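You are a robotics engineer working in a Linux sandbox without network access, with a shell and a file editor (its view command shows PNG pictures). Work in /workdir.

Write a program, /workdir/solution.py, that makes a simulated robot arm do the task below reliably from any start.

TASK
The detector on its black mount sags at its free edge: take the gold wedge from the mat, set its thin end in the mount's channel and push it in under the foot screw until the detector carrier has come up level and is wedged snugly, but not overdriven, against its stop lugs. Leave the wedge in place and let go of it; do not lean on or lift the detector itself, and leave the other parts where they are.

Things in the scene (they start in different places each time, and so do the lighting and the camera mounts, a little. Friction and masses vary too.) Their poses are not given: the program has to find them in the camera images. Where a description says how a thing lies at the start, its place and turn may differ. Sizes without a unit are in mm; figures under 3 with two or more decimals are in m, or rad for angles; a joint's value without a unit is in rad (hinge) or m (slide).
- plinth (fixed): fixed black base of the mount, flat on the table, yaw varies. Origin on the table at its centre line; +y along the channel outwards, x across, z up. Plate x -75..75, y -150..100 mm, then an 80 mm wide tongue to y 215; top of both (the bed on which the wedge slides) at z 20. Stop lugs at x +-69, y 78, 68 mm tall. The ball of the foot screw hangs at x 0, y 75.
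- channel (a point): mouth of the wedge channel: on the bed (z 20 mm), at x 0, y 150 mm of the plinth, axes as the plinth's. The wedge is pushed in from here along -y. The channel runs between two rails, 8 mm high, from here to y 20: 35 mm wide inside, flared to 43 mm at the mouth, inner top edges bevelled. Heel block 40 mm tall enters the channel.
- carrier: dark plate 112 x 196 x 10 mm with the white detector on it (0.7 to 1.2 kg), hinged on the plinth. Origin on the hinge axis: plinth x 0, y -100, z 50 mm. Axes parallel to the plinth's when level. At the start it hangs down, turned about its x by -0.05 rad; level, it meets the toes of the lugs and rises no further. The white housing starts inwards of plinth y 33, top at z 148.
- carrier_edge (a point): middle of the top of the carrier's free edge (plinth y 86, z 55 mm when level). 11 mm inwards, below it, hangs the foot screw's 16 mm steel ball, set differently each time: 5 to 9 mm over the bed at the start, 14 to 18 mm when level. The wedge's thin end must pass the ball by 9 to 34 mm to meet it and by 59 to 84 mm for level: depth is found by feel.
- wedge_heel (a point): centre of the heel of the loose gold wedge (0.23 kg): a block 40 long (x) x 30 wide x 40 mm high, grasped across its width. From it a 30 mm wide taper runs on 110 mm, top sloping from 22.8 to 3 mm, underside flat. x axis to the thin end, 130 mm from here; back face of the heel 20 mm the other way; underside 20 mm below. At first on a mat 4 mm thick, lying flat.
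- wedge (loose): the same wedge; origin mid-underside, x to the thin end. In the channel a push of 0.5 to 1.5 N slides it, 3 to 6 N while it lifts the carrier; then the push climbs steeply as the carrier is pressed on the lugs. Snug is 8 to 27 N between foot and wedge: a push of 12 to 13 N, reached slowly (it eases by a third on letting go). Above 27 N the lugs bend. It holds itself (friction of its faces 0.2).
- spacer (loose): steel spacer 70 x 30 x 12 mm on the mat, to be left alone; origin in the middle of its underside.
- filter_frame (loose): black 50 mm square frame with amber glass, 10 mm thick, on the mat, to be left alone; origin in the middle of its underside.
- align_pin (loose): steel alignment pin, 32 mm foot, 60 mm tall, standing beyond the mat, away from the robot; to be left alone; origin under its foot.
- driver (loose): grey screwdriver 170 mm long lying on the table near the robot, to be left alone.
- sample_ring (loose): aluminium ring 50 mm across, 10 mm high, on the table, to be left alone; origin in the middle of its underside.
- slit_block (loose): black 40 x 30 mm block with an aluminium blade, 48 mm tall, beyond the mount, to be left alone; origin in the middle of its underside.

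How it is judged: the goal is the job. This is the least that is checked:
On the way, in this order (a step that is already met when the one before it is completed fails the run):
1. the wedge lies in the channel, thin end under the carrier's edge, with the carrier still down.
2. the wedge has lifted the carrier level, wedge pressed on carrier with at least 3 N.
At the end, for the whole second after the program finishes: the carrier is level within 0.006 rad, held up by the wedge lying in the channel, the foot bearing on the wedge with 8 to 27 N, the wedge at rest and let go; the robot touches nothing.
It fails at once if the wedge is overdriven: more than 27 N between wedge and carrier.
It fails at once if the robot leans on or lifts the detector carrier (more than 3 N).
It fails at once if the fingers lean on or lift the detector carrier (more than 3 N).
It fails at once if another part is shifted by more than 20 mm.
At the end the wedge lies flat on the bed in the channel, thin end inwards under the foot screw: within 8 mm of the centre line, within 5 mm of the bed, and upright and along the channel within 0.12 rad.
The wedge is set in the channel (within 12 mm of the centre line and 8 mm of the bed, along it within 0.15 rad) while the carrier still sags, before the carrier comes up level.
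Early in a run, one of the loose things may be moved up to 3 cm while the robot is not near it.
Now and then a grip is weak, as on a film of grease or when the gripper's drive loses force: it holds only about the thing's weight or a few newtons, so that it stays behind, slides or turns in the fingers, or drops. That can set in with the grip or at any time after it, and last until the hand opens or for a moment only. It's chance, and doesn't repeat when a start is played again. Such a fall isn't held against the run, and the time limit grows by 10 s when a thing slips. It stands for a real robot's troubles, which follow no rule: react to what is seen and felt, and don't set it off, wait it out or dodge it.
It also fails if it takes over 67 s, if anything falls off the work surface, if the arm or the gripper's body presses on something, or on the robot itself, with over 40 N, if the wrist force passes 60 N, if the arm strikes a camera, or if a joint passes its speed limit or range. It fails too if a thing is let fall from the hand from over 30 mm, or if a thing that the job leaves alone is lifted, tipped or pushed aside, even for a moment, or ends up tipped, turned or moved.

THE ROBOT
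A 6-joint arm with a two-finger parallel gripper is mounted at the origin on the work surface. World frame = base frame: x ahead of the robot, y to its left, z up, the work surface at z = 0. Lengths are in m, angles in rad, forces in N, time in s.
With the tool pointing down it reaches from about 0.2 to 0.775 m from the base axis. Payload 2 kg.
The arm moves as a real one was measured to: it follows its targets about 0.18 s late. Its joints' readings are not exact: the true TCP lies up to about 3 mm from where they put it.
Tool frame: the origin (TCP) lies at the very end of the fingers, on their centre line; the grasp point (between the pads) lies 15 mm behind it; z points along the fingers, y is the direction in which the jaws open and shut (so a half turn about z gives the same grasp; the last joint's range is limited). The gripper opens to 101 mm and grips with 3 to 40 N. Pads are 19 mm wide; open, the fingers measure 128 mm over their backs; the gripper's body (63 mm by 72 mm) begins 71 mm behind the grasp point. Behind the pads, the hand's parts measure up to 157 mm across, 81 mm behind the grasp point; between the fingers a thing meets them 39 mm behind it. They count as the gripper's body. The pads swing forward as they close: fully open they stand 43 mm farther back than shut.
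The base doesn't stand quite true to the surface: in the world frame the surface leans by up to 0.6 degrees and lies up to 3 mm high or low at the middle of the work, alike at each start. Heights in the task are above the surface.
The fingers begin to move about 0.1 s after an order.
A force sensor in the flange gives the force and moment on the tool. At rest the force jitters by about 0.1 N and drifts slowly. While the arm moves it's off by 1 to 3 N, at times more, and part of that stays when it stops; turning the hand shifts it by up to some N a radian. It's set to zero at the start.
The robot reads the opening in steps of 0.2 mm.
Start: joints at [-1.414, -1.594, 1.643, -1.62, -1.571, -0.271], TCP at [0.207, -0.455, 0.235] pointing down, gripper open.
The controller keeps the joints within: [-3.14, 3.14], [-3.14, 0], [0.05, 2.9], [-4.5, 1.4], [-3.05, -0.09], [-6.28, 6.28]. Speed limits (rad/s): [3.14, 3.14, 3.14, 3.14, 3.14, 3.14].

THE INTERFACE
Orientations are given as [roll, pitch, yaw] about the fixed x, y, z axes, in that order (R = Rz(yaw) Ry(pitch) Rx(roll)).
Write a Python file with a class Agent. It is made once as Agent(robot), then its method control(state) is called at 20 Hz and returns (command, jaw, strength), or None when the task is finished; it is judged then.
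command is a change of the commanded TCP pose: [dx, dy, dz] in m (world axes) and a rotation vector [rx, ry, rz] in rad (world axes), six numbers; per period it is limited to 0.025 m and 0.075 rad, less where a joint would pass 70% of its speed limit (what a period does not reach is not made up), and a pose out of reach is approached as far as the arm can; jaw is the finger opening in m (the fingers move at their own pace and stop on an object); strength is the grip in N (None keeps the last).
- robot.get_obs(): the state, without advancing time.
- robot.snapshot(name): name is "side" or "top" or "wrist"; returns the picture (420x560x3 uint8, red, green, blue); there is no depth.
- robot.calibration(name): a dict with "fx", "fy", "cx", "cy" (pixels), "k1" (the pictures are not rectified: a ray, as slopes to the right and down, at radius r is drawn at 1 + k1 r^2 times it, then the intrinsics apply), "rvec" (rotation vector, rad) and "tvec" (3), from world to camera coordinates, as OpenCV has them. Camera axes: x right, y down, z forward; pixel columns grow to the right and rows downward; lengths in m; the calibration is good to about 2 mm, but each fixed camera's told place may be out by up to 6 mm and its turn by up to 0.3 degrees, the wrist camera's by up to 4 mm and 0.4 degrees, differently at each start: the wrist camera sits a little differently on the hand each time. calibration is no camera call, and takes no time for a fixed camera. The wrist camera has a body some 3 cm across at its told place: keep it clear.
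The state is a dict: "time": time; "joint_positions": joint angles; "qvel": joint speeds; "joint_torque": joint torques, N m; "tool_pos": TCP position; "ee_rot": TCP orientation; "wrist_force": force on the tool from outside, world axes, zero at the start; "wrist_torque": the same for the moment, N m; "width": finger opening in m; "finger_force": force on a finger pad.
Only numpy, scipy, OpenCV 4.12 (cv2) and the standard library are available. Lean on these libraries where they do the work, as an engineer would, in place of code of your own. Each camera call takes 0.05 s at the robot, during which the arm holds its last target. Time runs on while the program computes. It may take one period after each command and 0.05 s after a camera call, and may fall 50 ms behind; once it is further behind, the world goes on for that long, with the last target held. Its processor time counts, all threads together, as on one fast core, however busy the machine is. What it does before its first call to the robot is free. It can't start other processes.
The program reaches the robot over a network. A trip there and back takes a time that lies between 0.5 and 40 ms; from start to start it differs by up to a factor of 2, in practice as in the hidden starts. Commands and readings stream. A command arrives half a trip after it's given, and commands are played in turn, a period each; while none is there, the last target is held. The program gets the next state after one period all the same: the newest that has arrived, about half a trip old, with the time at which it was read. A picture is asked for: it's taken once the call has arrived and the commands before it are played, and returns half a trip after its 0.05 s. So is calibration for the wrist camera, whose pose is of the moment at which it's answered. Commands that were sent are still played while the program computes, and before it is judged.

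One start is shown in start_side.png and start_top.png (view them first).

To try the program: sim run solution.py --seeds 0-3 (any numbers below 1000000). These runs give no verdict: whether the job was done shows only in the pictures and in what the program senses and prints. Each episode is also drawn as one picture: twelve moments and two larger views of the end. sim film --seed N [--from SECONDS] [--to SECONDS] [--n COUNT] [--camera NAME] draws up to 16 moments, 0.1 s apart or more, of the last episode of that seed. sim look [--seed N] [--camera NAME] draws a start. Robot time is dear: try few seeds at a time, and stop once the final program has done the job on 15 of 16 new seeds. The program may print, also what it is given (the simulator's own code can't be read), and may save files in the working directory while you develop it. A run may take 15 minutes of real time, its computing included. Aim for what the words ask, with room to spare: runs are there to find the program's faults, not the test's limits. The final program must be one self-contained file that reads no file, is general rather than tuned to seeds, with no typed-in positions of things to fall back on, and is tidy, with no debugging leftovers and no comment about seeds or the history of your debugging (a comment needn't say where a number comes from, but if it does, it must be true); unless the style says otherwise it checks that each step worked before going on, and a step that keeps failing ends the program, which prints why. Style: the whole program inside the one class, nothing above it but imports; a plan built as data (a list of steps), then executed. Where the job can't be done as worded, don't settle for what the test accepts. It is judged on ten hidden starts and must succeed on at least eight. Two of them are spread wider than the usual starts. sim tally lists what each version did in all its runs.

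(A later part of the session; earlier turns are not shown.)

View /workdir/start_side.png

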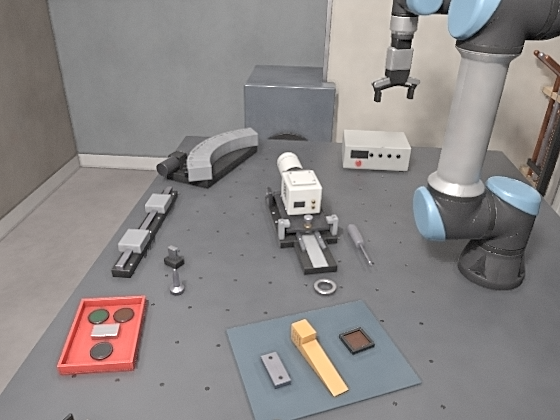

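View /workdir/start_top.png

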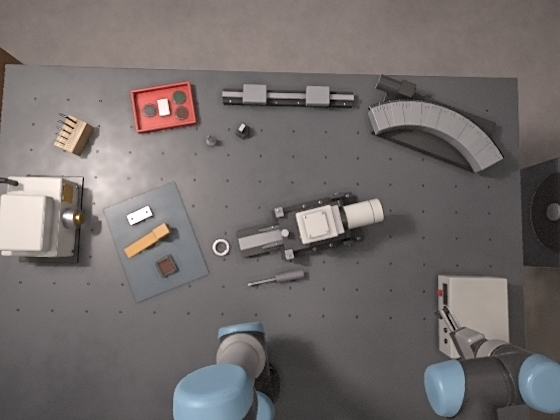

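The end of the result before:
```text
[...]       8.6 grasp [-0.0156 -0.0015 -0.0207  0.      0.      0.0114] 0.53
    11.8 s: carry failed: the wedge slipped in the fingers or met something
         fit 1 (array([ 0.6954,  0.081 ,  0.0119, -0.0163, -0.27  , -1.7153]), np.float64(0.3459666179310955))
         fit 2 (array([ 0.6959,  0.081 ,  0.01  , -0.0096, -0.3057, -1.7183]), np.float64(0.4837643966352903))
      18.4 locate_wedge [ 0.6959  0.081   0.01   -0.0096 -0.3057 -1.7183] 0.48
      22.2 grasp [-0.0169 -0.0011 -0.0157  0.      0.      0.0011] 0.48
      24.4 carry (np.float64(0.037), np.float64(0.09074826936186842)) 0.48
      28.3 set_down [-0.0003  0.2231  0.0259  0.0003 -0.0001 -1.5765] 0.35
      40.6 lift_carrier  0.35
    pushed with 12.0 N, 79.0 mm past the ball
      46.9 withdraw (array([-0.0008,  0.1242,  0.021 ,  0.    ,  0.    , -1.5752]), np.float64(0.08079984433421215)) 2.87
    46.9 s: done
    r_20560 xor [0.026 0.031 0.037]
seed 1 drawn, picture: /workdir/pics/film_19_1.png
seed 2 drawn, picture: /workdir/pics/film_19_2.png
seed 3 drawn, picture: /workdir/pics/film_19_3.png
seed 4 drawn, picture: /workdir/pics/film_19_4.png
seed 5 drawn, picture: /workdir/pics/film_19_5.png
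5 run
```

```bash
cd /workdir; cat > ov.py <<'E'
from util import *
import sys
from solution import Agent
def agent(d):
    a=Agent(None); a.cameras=d['cams']; a.mount=d['mount']; return a
if __name__=='__main__':
  L=[]
  for n in sys.argv[1:]:
    d=load(n); a=agent(d); print(n,np.round(d['xs'],3))
    P=[p for p in d['pics'] if p[1]=='wrist']
    for i,(c,_,st,im) in enumerate(P):
        nx=P[min(i+1,len(P)-1)][0]
        if c in('locate_wedge',) or (c!=nx and c!='locate_mount'):
            m=a.gold(im); v=im.copy(); cs,_=cv2.findContours(m,0,1); cv2.drawContours(v,cs,-1,(0,255,0)); v=v[:,130:410].copy(); cv2.putText(v,f"{i} {c} {st['time']:.1f}",(5,410),0,.6,(255,255,0),2); L.append(v)
  save('a',grid(L[:28],7))
E
python3 ov.py r_51052 r_20560 r_10685
```

View /workdir/pics/a.png

View /workdir/pics/film_19_1.png

```text
r_51052 [0.021 0.049 0.022 0.012 0.012 0.01  0.002 0.002 0.002 0.002 0.002 0.009 0.03  0.03  0.03  0.005 0.001 0.002 0.007 0.015 0.002 0.001 0.002 0.03  0.014 0.027
 0.019 0.014 0.    0.014 0.014 0.014 0.014 0.014 0.002 0.    0.009 0.011]
r_20560 [0.001 0.007 0.003 0.001 0.002 0.001 0.01  0.017 0.017 0.018 0.019 0.009 0.037 0.003 0.004 0.007 0.005 0.007 0.012 0.007 0.008 0.01  0.026 0.021 0.021 0.031
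 0.024 0.02  0.024]
r_10685 [0.004 0.004 0.    0.    0.    0.    0.004 0.004 0.008 0.003 0.001 0.    0.014 0.004 0.027 0.027 0.027 0.023 0.007 0.    0.014 0.008 0.005 0.007 0.003 0.015
 0.003 0.001 0.014 0.014 0.009 0.003 0.009 0.014 0.001 0.005 0.018 0.016 0.008 0.019 0.018 0.018 0.    0.    0.009 0.    0.012 0.018 0.005 0.002 0.008 0.012
 0.009 0.019 0.008 0.008 0.008 0.009 0.011 0.019 0.012 0.003 0.003]
```

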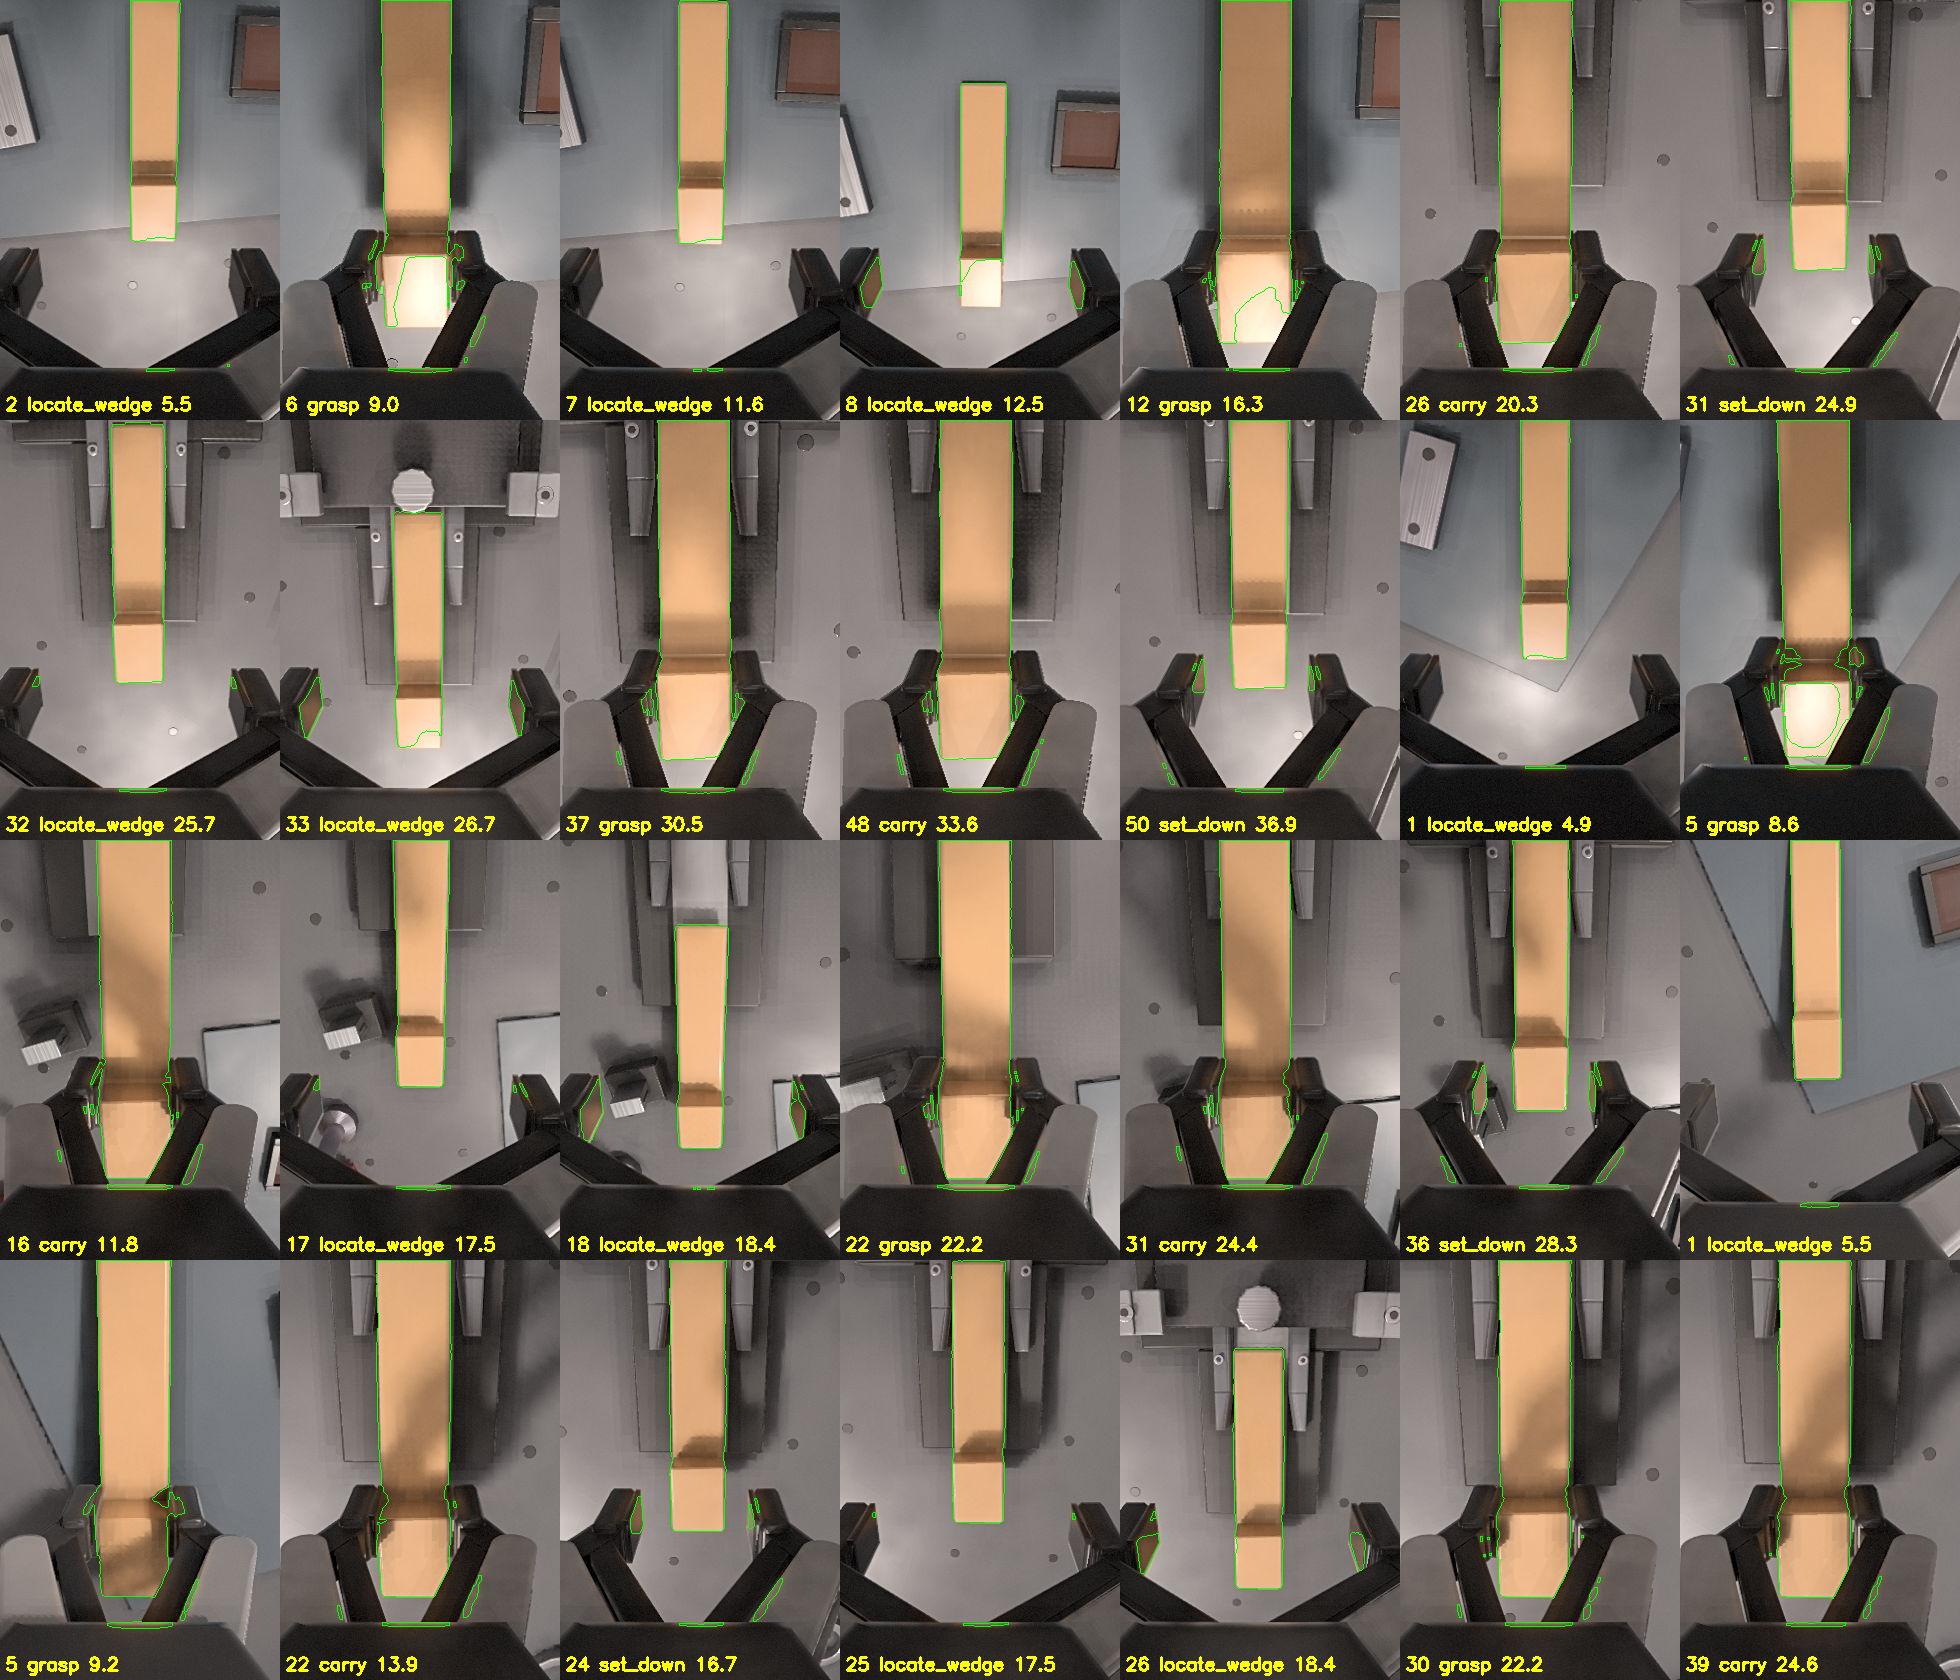

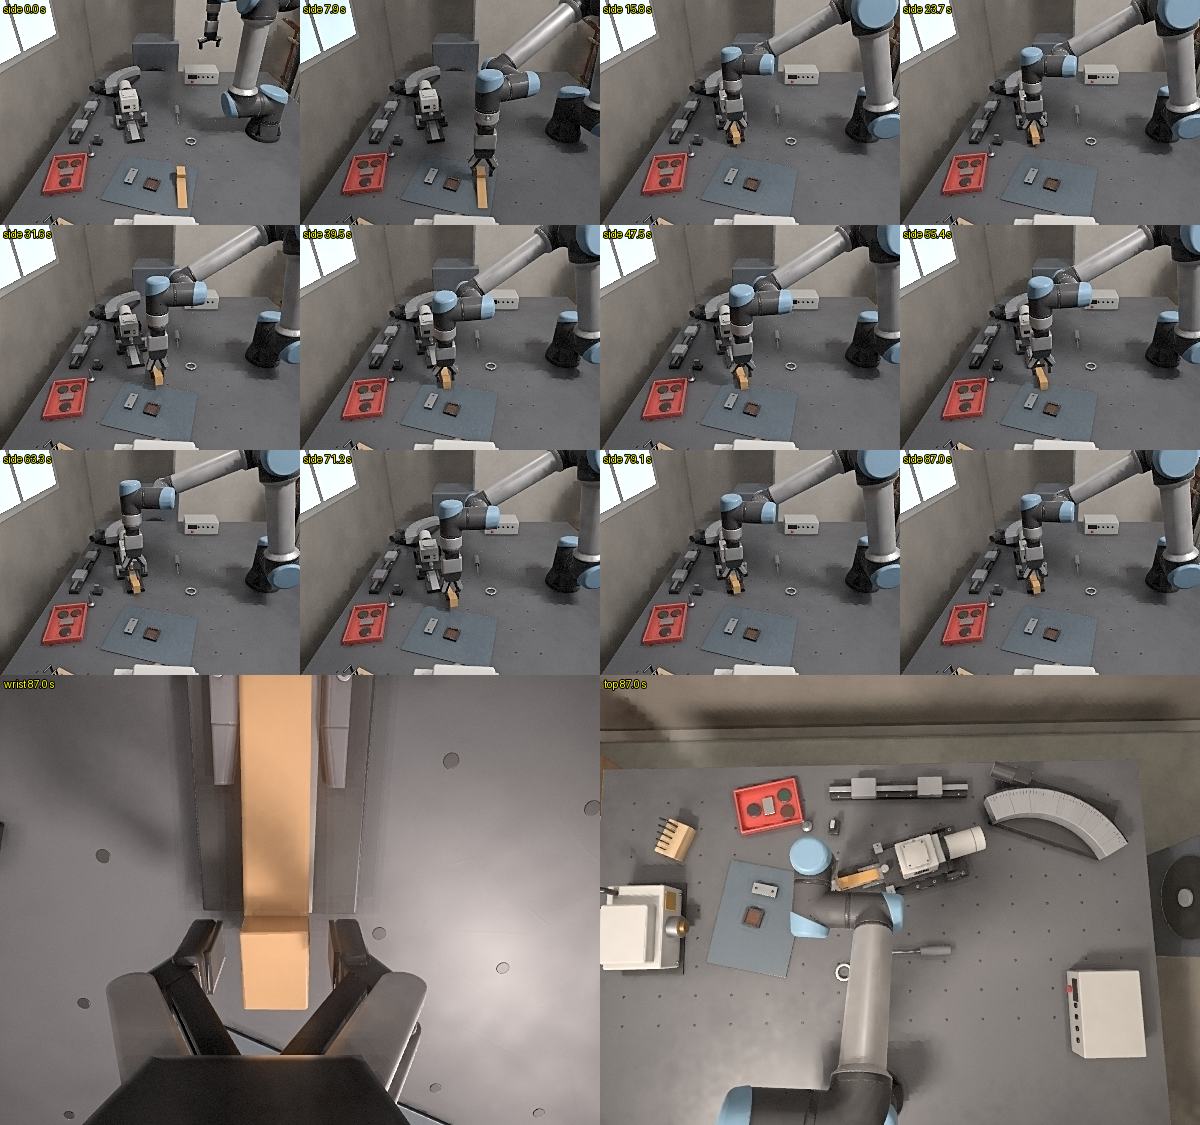

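```bash
cd /workdir; python3 - <<'E'
s=open('solution.py').read()
def rep(a,b):
    global s
    assert s.count(a)==1,a
    s=s.replace(a,b)
def cut(a,b,new):
    global s
    i=s.index(a); j=s.index(b,i); s=s[:i]+new+s[j:]
rep('''    GRASP = np''','''    # Edges seen from above: from, to, outward direction, number of samples.
    WEDGE_EDGES = [
        *[((0.030, s * 0.0148, 0.0206), (0.126, s * 0.0148, 0.0033), (0, s, 0), 16) for s in (-1, 1)],
        *[((-0.016, s * 0.0148, 0.0396), (0.016, s * 0.0148, 0.0396), (0, s, 0), 6) for s in (-1, 1)],
        *[((x, -0.009, z), (x, 0.009, z), (np.sign(x), 0, 0), 10)
          for x, z in ((-0.0198, 0.0398), (0.0197, 0.0397), (0.130, 0.0028))]]
    GRASP = np''')
rep('''    SET_Y, LINE''','''    MOUNT_EDGES = [  # the light strip on the bed, and the tops of the lugs
        ((-0.011, 0.215, 0.020), (0.011, 0.215, 0.020), (0, 1, 0), 8),
        *[((s * 0.0173, 0.135, 0.020), (s * 0.0173, 0.207, 0.020), (s, 0, 0), 20) for s in (-1, 1)],
        *[((s * 0.049, 0.072, 0.068), (s * 0.049, 0.082, 0.068), (-s, 0, 0), 5) for s in (-1, 1)],
        *[((s * 0.053, 0.089, 0.068), (s * 0.061, 0.089, 0.068), (0, 1, 0), 4) for s in (-1, 1)]]
    SET_Y, LINE''')
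rep("MAT_Z, BED_Z, LUG_Z = 0.004, 0.020, 0.068","MAT_Z, BED_Z = 0.004, 0.020")
cut("    def fit_mount","    def map_clutter","")
rep('''            rough = self.mount
            self.mount = self.fit_mount(self.robot.snapshot("wrist"), self.wrist_camera(), rough)
''','''            grey = cv2.cvtColor(self.robot.snapshot("wrist"), cv2.COLOR_RGB2GRAY).astype(np.float32)
            rough = self.mount
            self.mount, share = self.fit_edges([(self.wrist_camera(), grey)], self.MOUNT_EDGES, rough,
                                               [0.05, 0.05, 0.005, 0, 0, 0.3], (0.018, 0.008, 0.003))
            if share < 0.7:
                raise self.Failed(f"only {share:.0%} of the channel's edges are seen")
''')
cut("    def locate_wedge","    def grasp",'''    def locate_wedge(self):
        """Measure the wedge from above it, aiming again until the camera looks along it."""
        self.jaw = self.JAW_LOOK
        for _ in range(4):
            aim = self.wedge * [1, 1, 0, 0, 0, 1]
            yield from self.travel(self.compose(aim, [0.040, 0, self.LOOK_Z, 0, 0, 0]))
            picture, camera = self.robot.snapshot("wrist"), self.wrist_camera()
            outlines = self.gold_outlines(picture, camera, 1500)
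            if not outlines:
                yield from self.survey()
                continue
            shots = [(camera, self.goldness(picture))]
            guesses = [self.fit_outline(camera, outlines[0], guess)[0]
                       for guess in self.wedge_guesses(camera, outlines[0])]
            self.wedge, share = self.fit_wedge(shots, guesses, tilt=0.1 if self.disturbed else 0)
            off = self.between(aim, self.wedge)
            if abs(off[0]) < 0.02 and abs(off[1]) < 0.018 and abs(off[5]) < 0.2:
                break
        else:
            raise self.Failed("no steady view of the wedge")
        if self.disturbed or share < 0.7:  # a second view shows how it is tilted
            yield from self.travel(self.compose(self.wedge * [1, 1, 0, 0, 0, 1], [0.085, 0, self.LOOK_Z, 0, 0, 0]))
            shots.append(self.wedge_shot())
            self.wedge, share = self.fit_wedge(shots, [self.wedge, *guesses], tilt=0.2)
        if share < 0.6:
            raise self.Failed(f"only {share:.0%} of an upright wedge's edges are seen")

''')
cut("        width, view = ","        self.push_line = self.hand_for",'''        # The mount is seen with the same camera, so its mounting error cancels out on setting down.
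        expected = self.between(self.hand(), self.wedge) * [1, 0, 1, 0, 0, 0]
        held, share = self.fit_held(expected, [0.004, 0.005, 0.002, 0, 0, 0.01])
        width = self.state["width"]
        if abs(width - 2 * self.HALF_WIDTH) > 0.004 or share < 0.4:
            yield from self.set_jaw(self.JAW_CLEAR)
            raise self.Failed(f"no grip across the heel (opening {1000 * width:.0f} mm)")
        self.held = held
''')
rep("        self.held_width = None  # the held taper's width in the wrist picture\n","")
cut("    def taper_width","    def put_down",'''    def moved_in_hand(self):
        seen, share = self.fit_held(self.held, [0.004, 0, 0.004, 0, 0.05, 0])
        ends = np.array([[0, 0, 0], [self.TIP, 0, 0]])
        heel, tip = np.linalg.norm(self.apply(seen, ends) - self.apply(self.held, ends), axis=1)
        return share < 0.4 or heel > 0.005 or tip > 0.009

''')
rep('''            ground = self.target - [0, 0, self.wedge[2] - self.MAT_Z, 0, 0, 0]
            yield from self.move([ground], 0.02, stop=self.force_guard(5.0))
''','''            for height, speed in ((self.LOW_CARRY_Z, 0.04), (self.MAT_Z, 0.022)):
                drop = max(self.compose(self.target, self.held)[2] - height, 0)
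                if (yield from self.move([self.target - [0, 0, drop, 0, 0, 0]], speed,
                                         stop=self.force_guard(6.0))):
                    break
''')
rep('''        self.held = None
        if self.gripping():''','''        if self.gripping():''')
rep('''        yield from self.move([self.target + [0, 0, 0.05, 0, 0, 0]], 0.15)
''','''        self.held = None
        yield from self.move([self.target + [0, 0, 0.05, 0, 0, 0]], 0.15)
''')
rep("[near], 0.05","[near], 0.035")
cut('''        view = self.wrist_view()
        if view is None:
            raise self.Failed("the wedge is not seen")''','''            raise self.Failed("the wedge doesn't lie''','''        self.wedge[2:5] = self.mount[2] + self.BED_Z, 0, 0
        self.wedge, share = self.fit_edges([self.wedge_shot()], self.WEDGE_EDGES, self.wedge,
                                           [0.01, 0.01, 0.002, 0, 0, 0.1], (0.008, 0.004, 0.002))
        if share < 0.45 or not self.wedge_in_channel():
''')
cut("    @staticmethod\n    def gold(","    # ---------------------------------------------------------------- cameras",'''    def gold_outlines(self, picture, camera, least_area):
        """Outlines of the gold blobs, largest first, as undistorted ray slopes."""
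        hsv = cv2.cvtColor(cv2.GaussianBlur(picture, (3, 3), 0), cv2.COLOR_RGB2HSV)
        mask = cv2.inRange(hsv, (11, 65, 90), (24, 255, 255)) | cv2.inRange(hsv, (11, 30, 245), (32, 255, 255))
        mask = cv2.morphologyEx(mask, cv2.MORPH_OPEN, np.ones((3, 3), np.uint8))
        contours, _ = cv2.findContours(mask, cv2.RETR_EXTERNAL, cv2.CHAIN_APPROX_NONE)
        outlines = []
        for contour in sorted(contours, key=cv2.contourArea, reverse=True):
            pixels = contour[((contour > 1) & (contour < np.array(mask.shape[::-1]) - 2)).all((1, 2))]
            if cv2.contourArea(contour) > least_area and len(pixels) > 30:
                outlines.append(cv2.undistortPoints(pixels[::len(pixels) // 150 + 1].astype(float), camera["matrix"],
                                                    np.array([camera["k1"], 0, 0, 0]))[:, 0])
        return outlines

    def footprint(self, camera, outline):
        """Centre, length, width and direction of an outline laid at the wedge's mid height."""
        rays = self.rotation(camera["pose"]).apply(np.c_[outline, np.ones(len(outline))])
        hits = camera["pose"][:3] + rays * (0.02 - camera["pose"][2]) / rays[:, 2:]
        centre, (a, b), angle = cv2.minAreaRect(hits[:, :2].astype(np.float32))
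        return np.array(centre), max(a, b), min(a, b), np.radians(angle + 90 * (b > a))

    def wedge_guesses(self, camera, outline):
        centre, _, _, yaw = self.footprint(camera, outline)
        return [self.compose([*centre, self.MAT_Z, 0, 0, yaw + flip], [-self.MIDDLE, 0, 0, 0, 0, 0])
                for flip in (0, np.pi)]

    def search_wedge(self, top, side):
        """Pick the gold blob of the wedge's size from above; the side view tells its heel."""
        def oddness(view):
            _, length, width, _ = self.footprint(*view)
            return abs(length - 0.155) + abs(width - 0.033)

        def views(picture, camera):
            return [(camera, outline) for outline in self.gold_outlines(picture, camera, 120)]

        chosen = sorted(views(top, self.cameras["top"]), key=oddness)[:1]
        if not chosen or oddness(chosen[0]) > 0.06:
            raise self.Failed("the wedge is not seen")
        centre = self.footprint(*chosen[0])[0]
        chosen += [view for view in views(side, self.cameras["side"])
                   if np.linalg.norm(self.footprint(*view)[0] - centre) < 0.05]
        fits = [[self.fit_outline(*view, guess) for view in chosen] for guess in self.wedge_guesses(*chosen[0])]
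        return min(fits, key=lambda each: sum(misfit for _, misfit in each))[0][0]

    def fit_outline(self, camera, outline, guess):
        """Slide a flat wedge until its silhouette fits an outline. Returns pose and misfit in pixels."""
        def distances(step):
            seen = self.between(camera["pose"], guess + step * spread)
            outside = []
            for body in (self.HEEL, self.TAPER):
                corners = self.apply(seen, body)
                corners = corners[:, :2] / corners[:, 2:]
                hull = corners[cv2.convexHull(corners.astype(np.float32), returnPoints=False)[:, 0]]
                normals = (np.roll(hull, -1, 0) - hull)[:, ::-1] * [1, -1]
                normals /= np.linalg.norm(normals, axis=1, keepdims=True)
                outside.append((outline @ normals.T - (hull * normals).sum(1)).max(1))
            return np.r_[np.minimum(*outside) * camera["matrix"][0, 0], step]

        spread = np.array([0.05, 0.05, 0.002, 0, 0, 0.5])
        fit = optimize.least_squares(distances, np.zeros(6), loss="soft_l1", ftol=1e-2, max_nfev=15)
        return guess + fit.x * spread, np.abs(fit.fun).mean()

    @staticmethod
    def goldness(picture):
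        """Higher on the wedge than around it, in shadow as in glare."""
        return picture[..., 0] - np.float32(0.6) * picture[..., 2]

    def wedge_shot(self):
        picture = self.robot.snapshot("wrist")
        return self.wrist_camera(), self.goldness(picture)

    def fit_wedge(self, shots, guesses, tilt):
        spread = [0.02, 0.02, 0.02 if tilt else 0.004, tilt / 10, tilt, 0.2]
        fits = [self.fit_edges(shots, self.WEDGE_EDGES, guess, spread, (0.008, 0.004, 0.002)) for guess in guesses]
        return max(fits, key=lambda fit: fit[1])

    def fit_held(self, guess, spread):
        """The wedge's pose in the hand, and the share of its edges found."""
        shot = self.cameras["wrist"], self.wedge_shot()[1]
        return self.fit_edges([shot], self.WEDGE_EDGES, guess, spread, (0.005, 0.002))

    # ---------------------------------------------------------------- vision: edge fitting

    def fit_edges(self, shots, edges, guess, spread, reaches):
        """Move a body until its edges lie where the pictures' values drop most steeply.

        `shots` are (camera, picture) pairs, `spread` is how far each part of the pose may be from
        `guess`, and `reaches` are the search distances of the passes. Returns the pose and the share
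        of the samples in view that found their edge.
        """
        points = np.vstack([np.linspace(a, b, n) for a, b, _, n in edges])
        along = np.vstack([np.tile(np.subtract(b, a), (n, 1)) for a, b, _, n in edges])
        outward = np.vstack([np.tile(out, (n, 1)) for _, _, out, n in edges])
        step, spread, grain = np.zeros(6), np.array(spread), 0.0001
        for reach in reaches:
            offsets = np.arange(-reach, reach, grain)
            probes = self.apply(guess + step * spread, points[:, None] + outward[:, None] * offsets[:, None])
            index, eyes, rays, strong = [], [], [], []
            for camera, picture in shots:
                drop = -ndimage.gaussian_filter1d(self.sample(picture, camera, probes), 6, order=1, mode="nearest")
                pixels = self.project(camera, probes[:, len(offsets) // 2])
                seen = np.flatnonzero(((pixels > 4) & (pixels < np.array(picture.shape[::-1]) - 5)).all(1))
                index += [seen]
                eyes += [np.tile(camera["pose"][:3], (len(seen), 1))]
                rays += [probes[seen, drop[seen].argmax(1)] - camera["pose"][:3]]
                strong += [drop[seen].max(1) > 0.5]
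            index, eyes, rays, strong = map(np.concatenate, (index, eyes, rays, strong))
            if strong.sum() < 10:
                return guess, 0.0

            def gaps(step):
                """How far each sight line passes from its edge, in half millimetres."""
                pose = guess + step * spread
                turn = self.rotation(pose).as_matrix().T
                normals = np.cross(rays, along[index] @ turn)
                apart = ((points[index] @ turn + pose[:3] - eyes) * normals).sum(1)
                return np.r_[(apart / np.linalg.norm(normals, axis=1))[strong] / 0.0005, step]

            fit = optimize.least_squares(gaps, step, loss="soft_l1" if reach == reaches[0] else "cauchy",
                                         ftol=1e-3, max_nfev=20)
            step = fit.x
        return guess + step * spread, np.sum(np.abs(fit.fun[:-6]) < 1.5) / len(index)

''')
cut("    def sample(","    def ground_points",'''    def project(self, camera, points):
        local = self.apply(self.between(camera["pose"], np.zeros(6)), points)
        slopes = local[..., :2] / local[..., 2:]
        slopes *= 1 + camera["k1"] * (slopes ** 2).sum(-1, keepdims=True)
        return slopes @ camera["matrix"][:2, :2] + camera["matrix"][:2, 2]

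    def sample(self, picture, camera, points):
        """The picture's values at a two-dimensional array of world points."""
        return cv2.remap(picture, self.project(camera, points).astype(np.float32), None, cv2.INTER_LINEAR,
                         borderMode=cv2.BORDER_REPLICATE)

''')
open('solution.py','w').write(s)
E
cat > t2.py <<'E'
from ov import *
import time
for n in sys.argv[1:]:
    d=load(n); a=agent(d); print(n,d['mount'])
    P=[p for p in d['pics'] if p[1]=='wrist']; prev=None; held=None; pc=''
    for i,(c,_,st,im) in enumerate(P):
        a.state=st; cam=a.wrist_camera(); t=time.process_time(); sh=(cam,a.goldness(im))
        if c=='locate_mount':
            g=cv2.cvtColor(im,7).astype('f4'); r=a.fit_edges([(cam,g)],a.MOUNT_EDGES,a.mount+[.012,.008,0,0,0,.04],[.05,.05,.005,0,0,.3],(.018,.008,.003)); print(i,c,r); a.mount=r[0]
        elif c=='locate_wedge':
            o=a.gold_outlines(im,cam,1500)[0]; G=[a.fit_outline(cam,o,g)[0] for g in a.wedge_guesses(cam,o)]
            for tl in (0,.1): print(i,c,tl,*[a.fit_wedge([sh],[g],tl) for g in G])
            W=a.fit_wedge([sh],G,0)[0]
            if pc==c: r=a.fit_wedge([prev,sh],[W]+G,.2); print('   two',r,a.between(a.mount,r[0])); W=r[0]
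            held=None
        elif 25e-3<st['width']<.035:
            sh=(a.cameras['wrist'],sh[1])
            if held is None: e=a.between(a.hand(),W)*[1,0,1,0,0,0]; held,q=a.fit_edges([sh],a.WEDGE_EDGES,e,[.004,.005,.002,0,0,.01],(.005,.002)); print(i,'held',e[:3],held,q)
            else: r,q=a.fit_edges([sh],a.WEDGE_EDGES,held,[.004,0,.004,0,.05,0],(.005,.002)); print('   [%d %.1f %.1f %.1f %.2f]'%(i,*(r-held)[[0,2,4]]*[1e3,1e3,130],q),end='')
        elif c in('set_down','get_behind','withdraw'):
            w=a.compose(a.mount,a.channel_pose(.096 if c!='withdraw' else .075-{'r_51052':.068,'r_20560':.079}.get(n,.064)))
            r,q=a.fit_edges([sh],a.WEDGE_EDGES,w,[.01,.01,.002,0,0,.1],(.008,.004,.002)); print('\n',i,c,a.between(a.mount,r),q)
        prev=sh; pc=c
E
python3 t2.py r_40017 r_51052 r_20560 r_10685 | sed 's/np.float64//g;s/array//g'
```

```text
r_40017 [ 0.4668 -0.2591  0.0032  0.      0.     -0.2922]
0 locate_mount (([ 0.4667, -0.2591,  0.0034,  0.    ,  0.    , -0.2926]), (0.9242424242424242))
1 locate_wedge 0 (([0.6092, 0.141 , 0.0068, 0.    , 0.    , 1.3095]), (1.0)) (([ 0.6367,  0.2433,  0.0138,  0.    ,  0.    , -1.8317]), (0.5135135135135135))
1 locate_wedge 0.1 (([0.6091, 0.141 , 0.0081, 0.0027, 0.0166, 1.31  ]), (1.0)) (([ 0.633 ,  0.2299, -0.0179, -0.0024, -0.5789, -1.8305]), (0.8378378378378378))
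2 held [-0.0143  0.     -0.0126] [-0.0128 -0.0013 -0.0102  0.      0.     -0.0003] 0.9666666666666667
   [3 -0.0 0.1 0.3 0.97]   [4 -0.0 0.1 0.3 0.97]   [5 0.1 0.2 0.3 0.97]   [6 -0.0 0.1 0.3 0.97]   [7 0.0 0.1 0.4 0.95]   [8 -0.1 0.0 0.4 0.90]   [9 -0.2 -0.1 0.3 0.90]   [10 -0.2 0.0 1.1 0.85]   [11 -0.2 0.1 1.0 0.85]   [12 -0.1 0.0 1.0 0.88]   [13 -0.3 0.0 0.9 0.95]   [14 -0.4 -0.1 1.0 0.93]   [15 -0.4 0.2 2.2 0.92]   [16 -0.6 -0.2 1.3 0.97]   [17 -0.9 -0.7 0.1 0.98]   [18 -1.0 -1.0 -0.5 0.97]   [19 -0.9 -0.9 -0.7 0.95]   [20 -0.8 -0.9 -1.0 0.97]   [21 -0.9 -0.9 -1.2 0.97]
 22 get_behind [-0.      0.2272  0.0221  0.      0.     -1.5647] 0.9838709677419355

 23 withdraw [-0.0001  0.1412  0.0216  0.      0.     -1.5606] 0.9545454545454546
r_51052 [ 0.4666 -0.3116  0.0016  0.      0.     -0.2503]
0 locate_mount (([ 0.4666, -0.3116,  0.0016,  0.    ,  0.    , -0.2489]), (1.0))
1 locate_mount (([ 0.4667, -0.3117,  0.0016,  0.    ,  0.    , -0.2501]), (1.0))
2 locate_wedge 0 (([0.5359, 0.2378, 0.0107, 0.    , 0.    , 1.3154]), (0.4594594594594595)) (([ 0.561 ,  0.3309,  0.0027,  0.    ,  0.    , -1.8472]), (1.0))
2 locate_wedge 0.1 (([ 0.5348,  0.2387, -0.0175,  0.0008, -0.4593,  1.2944]), (0.8387096774193549)) (([ 0.5602,  0.3287,  0.0038, -0.0015, -0.0476, -1.846 ]), (1.0))
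3 held [-0.0189 -0.     -0.0174] [-0.0175 -0.0011 -0.0153  0.      0.      0.0103] 0.9508196721311475
   [4 -1.2 -1.9 -0.3 0.73]   [5 -2.2 -6.3 0.6 0.77]   [6 -3.8 -0.3 19.6 0.53]7 locate_wedge 0 (([0.5318, 0.2316, 0.0251, 0.    , 0.    , 1.3009]), (0.609375)) (([ 0.5592,  0.3312,  0.0028,  0.    ,  0.    , -1.8492]), (1.0))
7 locate_wedge 0.1 (([ 0.5327,  0.239 , -0.0174,  0.0004, -0.4447,  1.2903]), (0.8125)) (([ 0.5584,  0.3293,  0.0037, -0.0022, -0.043 , -1.8484]), (1.0))
8 locate_wedge 0 (([0.5273, 0.2224, 0.0049, 0.    , 0.    , 1.2731]), (0.5405405405405406)) (([ 0.5592,  0.3307,  0.0041,  0.    ,  0.    , -1.848 ]), (0.9324324324324325))
8 locate_wedge 0.1 (([ 0.533 ,  0.2391, -0.0172,  0.0012, -0.4453,  1.2896]), (0.7837837837837838)) (([ 0.5592,  0.3303,  0.0031,  0.001 , -0.0285, -1.8492]), (0.9459459459459459))
   two (([ 0.559 ,  0.3303,  0.0032, -0.0002, -0.026 , -1.8485]), (0.9637681159420289)) [-0.0694  0.6448  0.0016 -0.0002 -0.026  -1.5985]
9 held [-0.0156 -0.     -0.0049] [-0.015  -0.0006 -0.0099  0.      0.     -0.0013] 0.7333333333333333
   [10 -0.4 4.5 19.1 0.95]   [11 -1.1 4.1 20.8 0.83]   [12 -1.1 4.1 20.5 0.87]   [13 -1.1 3.9 20.4 0.87]   [14 -1.5 3.0 19.9 0.92]   [15 -1.8 2.8 20.2 0.87]   [16 -1.9 2.8 20.3 0.90]   [17 -2.0 2.8 20.4 0.87]   [18 -1.8 2.9 20.2 0.87]   [19 -1.7 2.8 19.8 0.92]   [20 -1.7 2.9 19.9 0.95]   [21 -1.9 3.1 20.4 0.94]   [22 -1.9 3.3 20.9 0.90]   [23 -1.9 2.9 20.1 0.85]   [24 -1.8 3.0 20.1 0.84]   [25 -1.7 3.1 19.9 0.85]   [26 -1.5 3.4 19.9 0.87]   [27 -1.4 3.6 19.7 0.90]   [28 -1.2 3.6 19.4 0.87]   [29 -1.2 3.6 19.3 0.82]   [30 -1.0 3.7 19.0 0.85]
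 31 set_down [-0.0011  0.2214  0.0202  0.      0.     -1.5693] 0.8
32 locate_wedge 0 (([ 0.4914, -0.1971,  0.048 ,  0.    ,  0.    ,  1.2871]), (0.6486486486486487)) (([ 0.5202, -0.097 ,  0.0226,  0.    ,  0.    , -1.8183]), (0.7297297297297297))
32 locate_wedge 0.1 (([ 0.4974, -0.1871, -0.0024, -0.0025, -0.5489,  1.3216]), (0.6621621621621622)) (([ 0.5187, -0.1021,  0.0277,  0.0004, -0.0795, -1.8212]), (1.0))
33 locate_wedge 0 (([ 0.4917, -0.2078,  0.0376,  0.    ,  0.    ,  1.3138]), (0.43243243243243246)) (([ 0.521 , -0.096 ,  0.0214,  0.    ,  0.    , -1.8044]), (0.7702702702702703))
33 locate_wedge 0.1 (([ 0.4957, -0.1945,  0.0169,  0.0001, -0.3057,  1.318 ]), (0.7297297297297297)) (([ 0.5209, -0.0968,  0.0212,  0.0014, -0.0225, -1.808 ]), (0.7837837837837838))
   two (([ 0.495 , -0.195 ,  0.0176,  0.0075, -0.304 ,  1.3169]), (0.7426470588235294)) [-0.0014  0.1201  0.0159  0.0075 -0.304   1.5669]
34 held [ 0.0846 -0.     -0.0236] [ 0.0846 -0.0006 -0.046   0.      0.     -0.0002] 0.5454545454545454
   [35 -0.0 -0.5 3.1 0.55]   [36 -0.0 -0.8 2.8 0.55]   [37 -0.0 -0.6 3.0 0.55]   [38 -0.0 -0.7 3.0 0.55]   [39 -0.0 -0.9 3.2 0.55]   [40 -0.0 -5.5 1.2 0.23]   [41 -0.0 -2.7 1.1 0.32]   [42 -0.0 -3.1 1.2 0.32]   [43 -0.0 -2.8 1.2 0.32]   [44 -0.0 -2.7 1.2 0.32]   [45 -0.0 -2.7 1.2 0.36]   [46 -0.0 -3.2 1.3 0.32]   [47 -0.0 -3.1 1.4 0.36]   [48 -0.0 -2.9 1.3 0.32]   [49 -0.0 -3.0 1.1 0.32]
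 50 set_down [-0.      0.2256  0.0204  0.      0.     -1.5702] 0.9508196721311475

 51 withdraw [-0.0005  0.1402  0.0199  0.      0.     -1.5863] 0.8409090909090909

 52 withdraw [-0.0004  0.1401  0.0199  0.      0.     -1.5856] 0.7954545454545454
r_20560 [ 0.6588 -0.1998 -0.001   0.      0.     -0.1347]
0 locate_mount (([ 0.6589, -0.1998, -0.0006,  0.    ,  0.    , -0.1342]), (0.9696969696969697))
1 locate_wedge 0 (([0.4284, 0.1751, 0.0104, 0.    , 0.    , 2.0424]), (0.527027027027027)) (([ 0.385 ,  0.2613,  0.0024,  0.    ,  0.    , -1.1127]), (1.0))
1 locate_wedge 0.1 (([ 0.4267,  0.1766, -0.02  ,  0.0003, -0.4949,  2.0275]), (0.8387096774193549)) (([ 0.3856,  0.2601,  0.0026, -0.0002, -0.0319, -1.1131]), (1.0))
2 held [-0.019   0.     -0.0177] [-0.0175 -0.0014 -0.0166  0.      0.      0.0077] 0.8870967741935484
   [3 0.6 0.0 -1.7 0.90]   [4 0.4 -0.2 -1.7 0.90]   [5 0.4 -0.3 -1.9 0.90]   [6 0.3 -0.7 -2.4 0.87]   [7 -0.1 -1.1 -2.0 0.87]   [8 -0.5 -1.6 -1.8 0.87]   [9 -0.6 -1.8 -2.1 0.85]   [10 -0.5 -1.4 -2.3 0.92]   [11 -0.4 -0.8 -1.3 0.90]   [12 -0.1 -0.4 -1.3 0.85]   [13 -0.2 -0.5 -1.2 0.89]   [14 -0.2 -0.7 -1.3 0.89]   [15 -0.2 -0.7 -1.4 0.89]   [16 -0.4 -0.9 -1.1 0.90]17 locate_wedge 0 (([ 0.683 , -0.0082,  0.0209,  0.    ,  0.    ,  1.426 ]), (0.5675675675675675)) (([ 0.6971,  0.0887,  0.0222,  0.    ,  0.    , -1.7146]), (0.71875))
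17 locate_wedge 0.1 (([ 0.6822, -0.0123,  0.0036, -0.0041, -0.3122,  1.4226]), (0.8387096774193549)) (([ 0.6965,  0.0829,  0.0085,  0.0042, -0.2287, -1.7206]), (1.0))
18 locate_wedge 0 (([ 0.6814, -0.0225,  0.0221,  0.    ,  0.    ,  1.4257]), (0.5540540540540541)) (([ 0.6974,  0.0899,  0.0153,  0.    ,  0.    , -1.7028]), (0.6891891891891891))
18 locate_wedge 0.1 (([ 0.6827, -0.0121,  0.007 , -0.0056, -0.2411,  1.4227]), (0.8513513513513513)) (([ 0.6973,  0.0847,  0.0053,  0.0042, -0.2171, -1.7188]), (0.972972972972973))
   two (([ 0.6973,  0.0845,  0.0055,  0.0127, -0.2175, -1.7221]), (0.9705882352941176)) [ 0.0001  0.2869  0.0061  0.0127 -0.2175 -1.588 ]
19 held [-0.0191  0.     -0.0143] [-0.0178 -0.0012 -0.0171  0.      0.      0.0022] 0.8
   [20 0.7 3.5 10.1 0.92]   [21 0.7 3.5 10.1 0.90]   [22 0.9 3.7 9.9 0.92]   [23 1.0 3.6 9.3 0.89]   [24 0.4 2.8 8.9 0.92]   [25 0.1 2.3 8.4 0.92]   [26 -0.2 2.0 8.6 0.90]   [27 0.0 2.2 8.3 0.90]   [28 0.0 2.2 8.5 0.92]   [29 0.2 2.4 8.0 0.92]   [30 0.3 2.3 7.7 0.90]   [31 0.1 2.3 8.0 0.90]   [32 0.3 2.4 7.9 0.90]   [33 0.5 2.7 7.8 0.90]   [34 0.6 2.8 7.7 0.89]   [35 0.5 2.8 7.9 0.85]
 36 set_down [-0.0004  0.2243  0.0229  0.      0.     -1.5719] 0.8709677419354839

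 37 withdraw [-0.0008  0.124   0.0227  0.      0.     -1.5706] 0.9047619047619048

 38 withdraw [-0.0007  0.124   0.0221  0.      0.     -1.5715] 0.8571428571428571
r_10685 [ 0.5139 -0.3106  0.0037  0.      0.      0.048 ]
0 locate_mount (([ 0.5137, -0.3107,  0.0041,  0.    ,  0.    ,  0.0464]), (0.9242424242424242))
1 locate_wedge 0 (([0.368 , 0.246 , 0.0097, 0.    , 0.    , 1.5608]), (1.0)) (([ 0.3684,  0.3464,  0.026 ,  0.    ,  0.    , -1.5736]), (0.5540540540540541))
1 locate_wedge 0.1 (([ 0.3679,  0.2463,  0.0099,  0.0041, -0.0066,  1.5592]), (1.0)) (([ 0.3688,  0.3381, -0.0158, -0.0041, -0.5452, -1.5801]), (0.8360655737704918))
2 held [-0.0146  0.     -0.0128] [-0.0145 -0.0005 -0.014   0.      0.      0.0008] 0.9166666666666666
   [3 0.0 -0.1 -0.2 0.90]   [4 -0.1 -0.2 -0.1 0.90]   [5 -0.1 -0.3 -0.2 0.90]   [6 -0.0 -0.4 -0.5 0.90]   [7 -0.1 -0.4 -0.4 0.92]   [8 -0.2 -0.4 0.0 0.88]   [9 -0.1 -0.1 0.3 0.87]   [10 2.4 6.0 12.3 0.90]   [11 1.4 3.5 7.2 0.85]   [12 -0.7 -1.3 -1.6 0.92]   [13 -0.7 -1.2 -1.6 0.90]   [14 -0.8 -1.4 -1.7 0.88]   [15 -0.9 -1.7 -2.2 0.82]   [16 -1.2 -2.9 -3.4 0.88]   [17 -1.5 -2.4 -1.8 0.85]   [18 -0.5 -1.0 -1.7 0.87]   [19 -0.4 -0.9 -1.6 0.87]   [20 -0.4 -0.8 -1.3 0.87]   [21 -0.5 -0.9 -1.6 0.87]   [22 -0.4 -0.8 -1.8 0.88]   [23 -0.4 -0.8 -1.7 0.88]
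 24 set_down [ 0.0001  0.2296  0.0212  0.      0.     -1.5629] 1.0
25 locate_wedge 0 (([ 0.5089, -0.1757,  0.0337,  0.    ,  0.    ,  1.6377]), (0.5)) (([ 0.5031, -0.0816,  0.026 ,  0.    ,  0.    , -1.5165]), (1.0))
25 locate_wedge 0.1 (([ 0.5081, -0.1751,  0.0022, -0.0001, -0.5303,  1.6245]), (0.828125)) (([ 0.5031, -0.0825,  0.026 , -0.0006, -0.0221, -1.517 ]), (1.0))
26 locate_wedge 0 (([ 0.5085, -0.1819,  0.0041,  0.    ,  0.    ,  1.6161]), 0.0) (([ 0.5034, -0.0808,  0.0253,  0.    ,  0.    , -1.5159]), (1.0))
26 locate_wedge 0.1 (([ 0.5071, -0.1507,  0.0083, -0.0017, -0.5526,  1.6244]), (0.581081081081081)) (([ 0.5034, -0.0808,  0.0252,  0.0006, -0.0015, -1.5162]), (1.0))
   two (([ 0.5033, -0.0809,  0.0253,  0.002 ,  0.0012, -1.5169]), (1.0)) [ 0.0003  0.2299  0.0212  0.002   0.0012 -1.5632]
27 held [-0.0168 -0.     -0.012 ] [-0.0133 -0.0001 -0.0125  0.      0.     -0.0094] 0.8166666666666667
   [28 -0.9 1.0 7.4 0.95]   [29 -0.9 1.0 7.5 0.95]   [30 -0.9 1.0 7.5 0.95]   [31 -0.9 1.1 7.5 0.95]   [32 -1.1 0.7 7.2 0.95]   [33 -1.0 0.8 7.2 0.93]   [34 -1.1 0.8 7.4 0.93]   [35 -1.1 0.7 7.3 0.93]   [36 -1.1 0.8 7.3 0.93]   [37 -1.1 0.7 7.2 0.93]   [38 -1.0 0.7 6.8 0.93]   [39 -1.0 0.8 6.9 0.95]   [40 -0.9 0.9 7.0 0.95]
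 41 set_down [ 0.0003  0.2245  0.0217  0.      0.     -1.5586] 1.0
42 locate_wedge 0 (([ 0.5052, -0.1893,  0.0498,  0.    ,  0.    ,  1.5819]), (0.6301369863013698)) (([ 0.5036, -0.0865,  0.0263,  0.    ,  0.    , -1.5117]), (1.0))
42 locate_wedge 0.1 (([ 0.5091, -0.1794,  0.0017, -0.0008, -0.5359,  1.6296]), (0.84375)) (([ 0.5037, -0.0872,  0.0265, -0.0007, -0.0174, -1.5123]), (1.0))
43 locate_wedge 0 (([ 0.5094, -0.1845,  0.0047,  0.    ,  0.    ,  1.618 ]), 0.0) (([ 0.5039, -0.0856,  0.0253,  0.    ,  0.    , -1.5111]), (1.0))
43 locate_wedge 0.1 (([ 0.508 , -0.1562,  0.0084, -0.0016, -0.5544,  1.6281]), (0.6216216216216216)) (([ 0.5039, -0.0856,  0.0252,  0.0011, -0.0037, -1.5114]), (1.0))
   two (([ 0.5039, -0.0858,  0.0253,  0.0021, -0.0014, -1.5125]), (1.0)) [ 0.0006  0.2251  0.0213  0.0021 -0.0014 -1.5588]
44 held [-0.0168 -0.     -0.0125] [-0.0136 -0.0001 -0.0128  0.      0.     -0.0082] 0.8333333333333334
   [45 -0.9 0.7 6.0 0.95]   [46 -0.8 0.7 6.0 0.97]   [47 -1.0 0.6 6.5 0.95]   [48 -0.9 0.7 6.2 0.97]   [49 -1.0 0.5 5.8 0.97]   [50 -1.0 0.6 5.8 0.93]   [51 -1.0 0.6 6.2 0.93]   [52 -0.9 0.7 6.3 0.93]   [53 -0.9 0.6 6.2 0.93]   [54 -1.0 0.6 6.1 0.93]   [55 -0.9 0.7 6.1 0.93]   [56 -1.0 0.6 6.0 0.95]   [57 -1.0 0.4 5.7 0.95]   [58 -0.9 0.6 5.7 0.97]   [59 -0.9 0.6 5.6 0.97]
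 60 set_down [ 0.0002  0.2254  0.0216  0.      0.     -1.5593] 1.0
61 locate_wedge 0 (([ 0.5049, -0.1885,  0.05  ,  0.    ,  0.    ,  1.5806]), (0.6197183098591549)) (([ 0.5035, -0.0857,  0.0264,  0.    ,  0.    , -1.513 ]), (1.0))
61 locate_wedge 0.1 (([ 0.5089, -0.1789,  0.0021, -0.0002, -0.5245,  1.6278]), (0.828125)) (([ 0.5035, -0.0863,  0.0264, -0.0001, -0.0174, -1.5136]), (1.0))
62 locate_wedge 0 (([ 0.5093, -0.1852,  0.0041,  0.    ,  0.    ,  1.6187]), 0.0) (([ 0.5038, -0.0846,  0.025 ,  0.    ,  0.    , -1.5122]), (1.0))
62 locate_wedge 0.1 (([ 0.5078, -0.1549,  0.0078, -0.0018, -0.5629,  1.6278]), (0.6081081081081081)) (([ 0.5039, -0.0847,  0.0248,  0.0016, -0.0077, -1.5129]), (1.0))
   two (([ 0.5038, -0.0849,  0.025 ,  0.0037, -0.0025, -1.5139]), (1.0)) [ 0.0006  0.226   0.021   0.0037 -0.0025 -1.5603]
63 held [-0.0163 -0.     -0.0113] [-0.0131 -0.     -0.0121  0.      0.     -0.01  ] 0.8
   [64 -0.6 1.4 7.8 0.95]   [65 -0.6 1.4 8.0 0.95]   [66 -0.7 1.4 8.1 0.95]   [67 -0.7 1.5 8.2 0.95]   [68 -0.8 1.2 7.7 0.95]   [69 -0.7 1.3 7.8 0.95]   [70 -0.8 1.3 8.0 0.93]   [71 -0.8 1.3 8.1 0.93]   [72 -0.8 1.2 8.0 0.95]   [73 -0.7 1.3 8.0 0.95]   [74 -0.8 1.2 7.9 0.95]   [75 -0.7 1.3 7.8 0.93]   [76 -0.7 1.2 7.8 0.95]   [77 -0.7 1.3 7.7 0.97]   [78 -0.6 1.4 7.7 0.95]
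 79 set_down [ 0.0003  0.2247  0.0212  0.      0.     -1.5587] 1.0

 80 set_down [ 0.0003  0.2245  0.0214  0.      0.     -1.5584] 1.0
```

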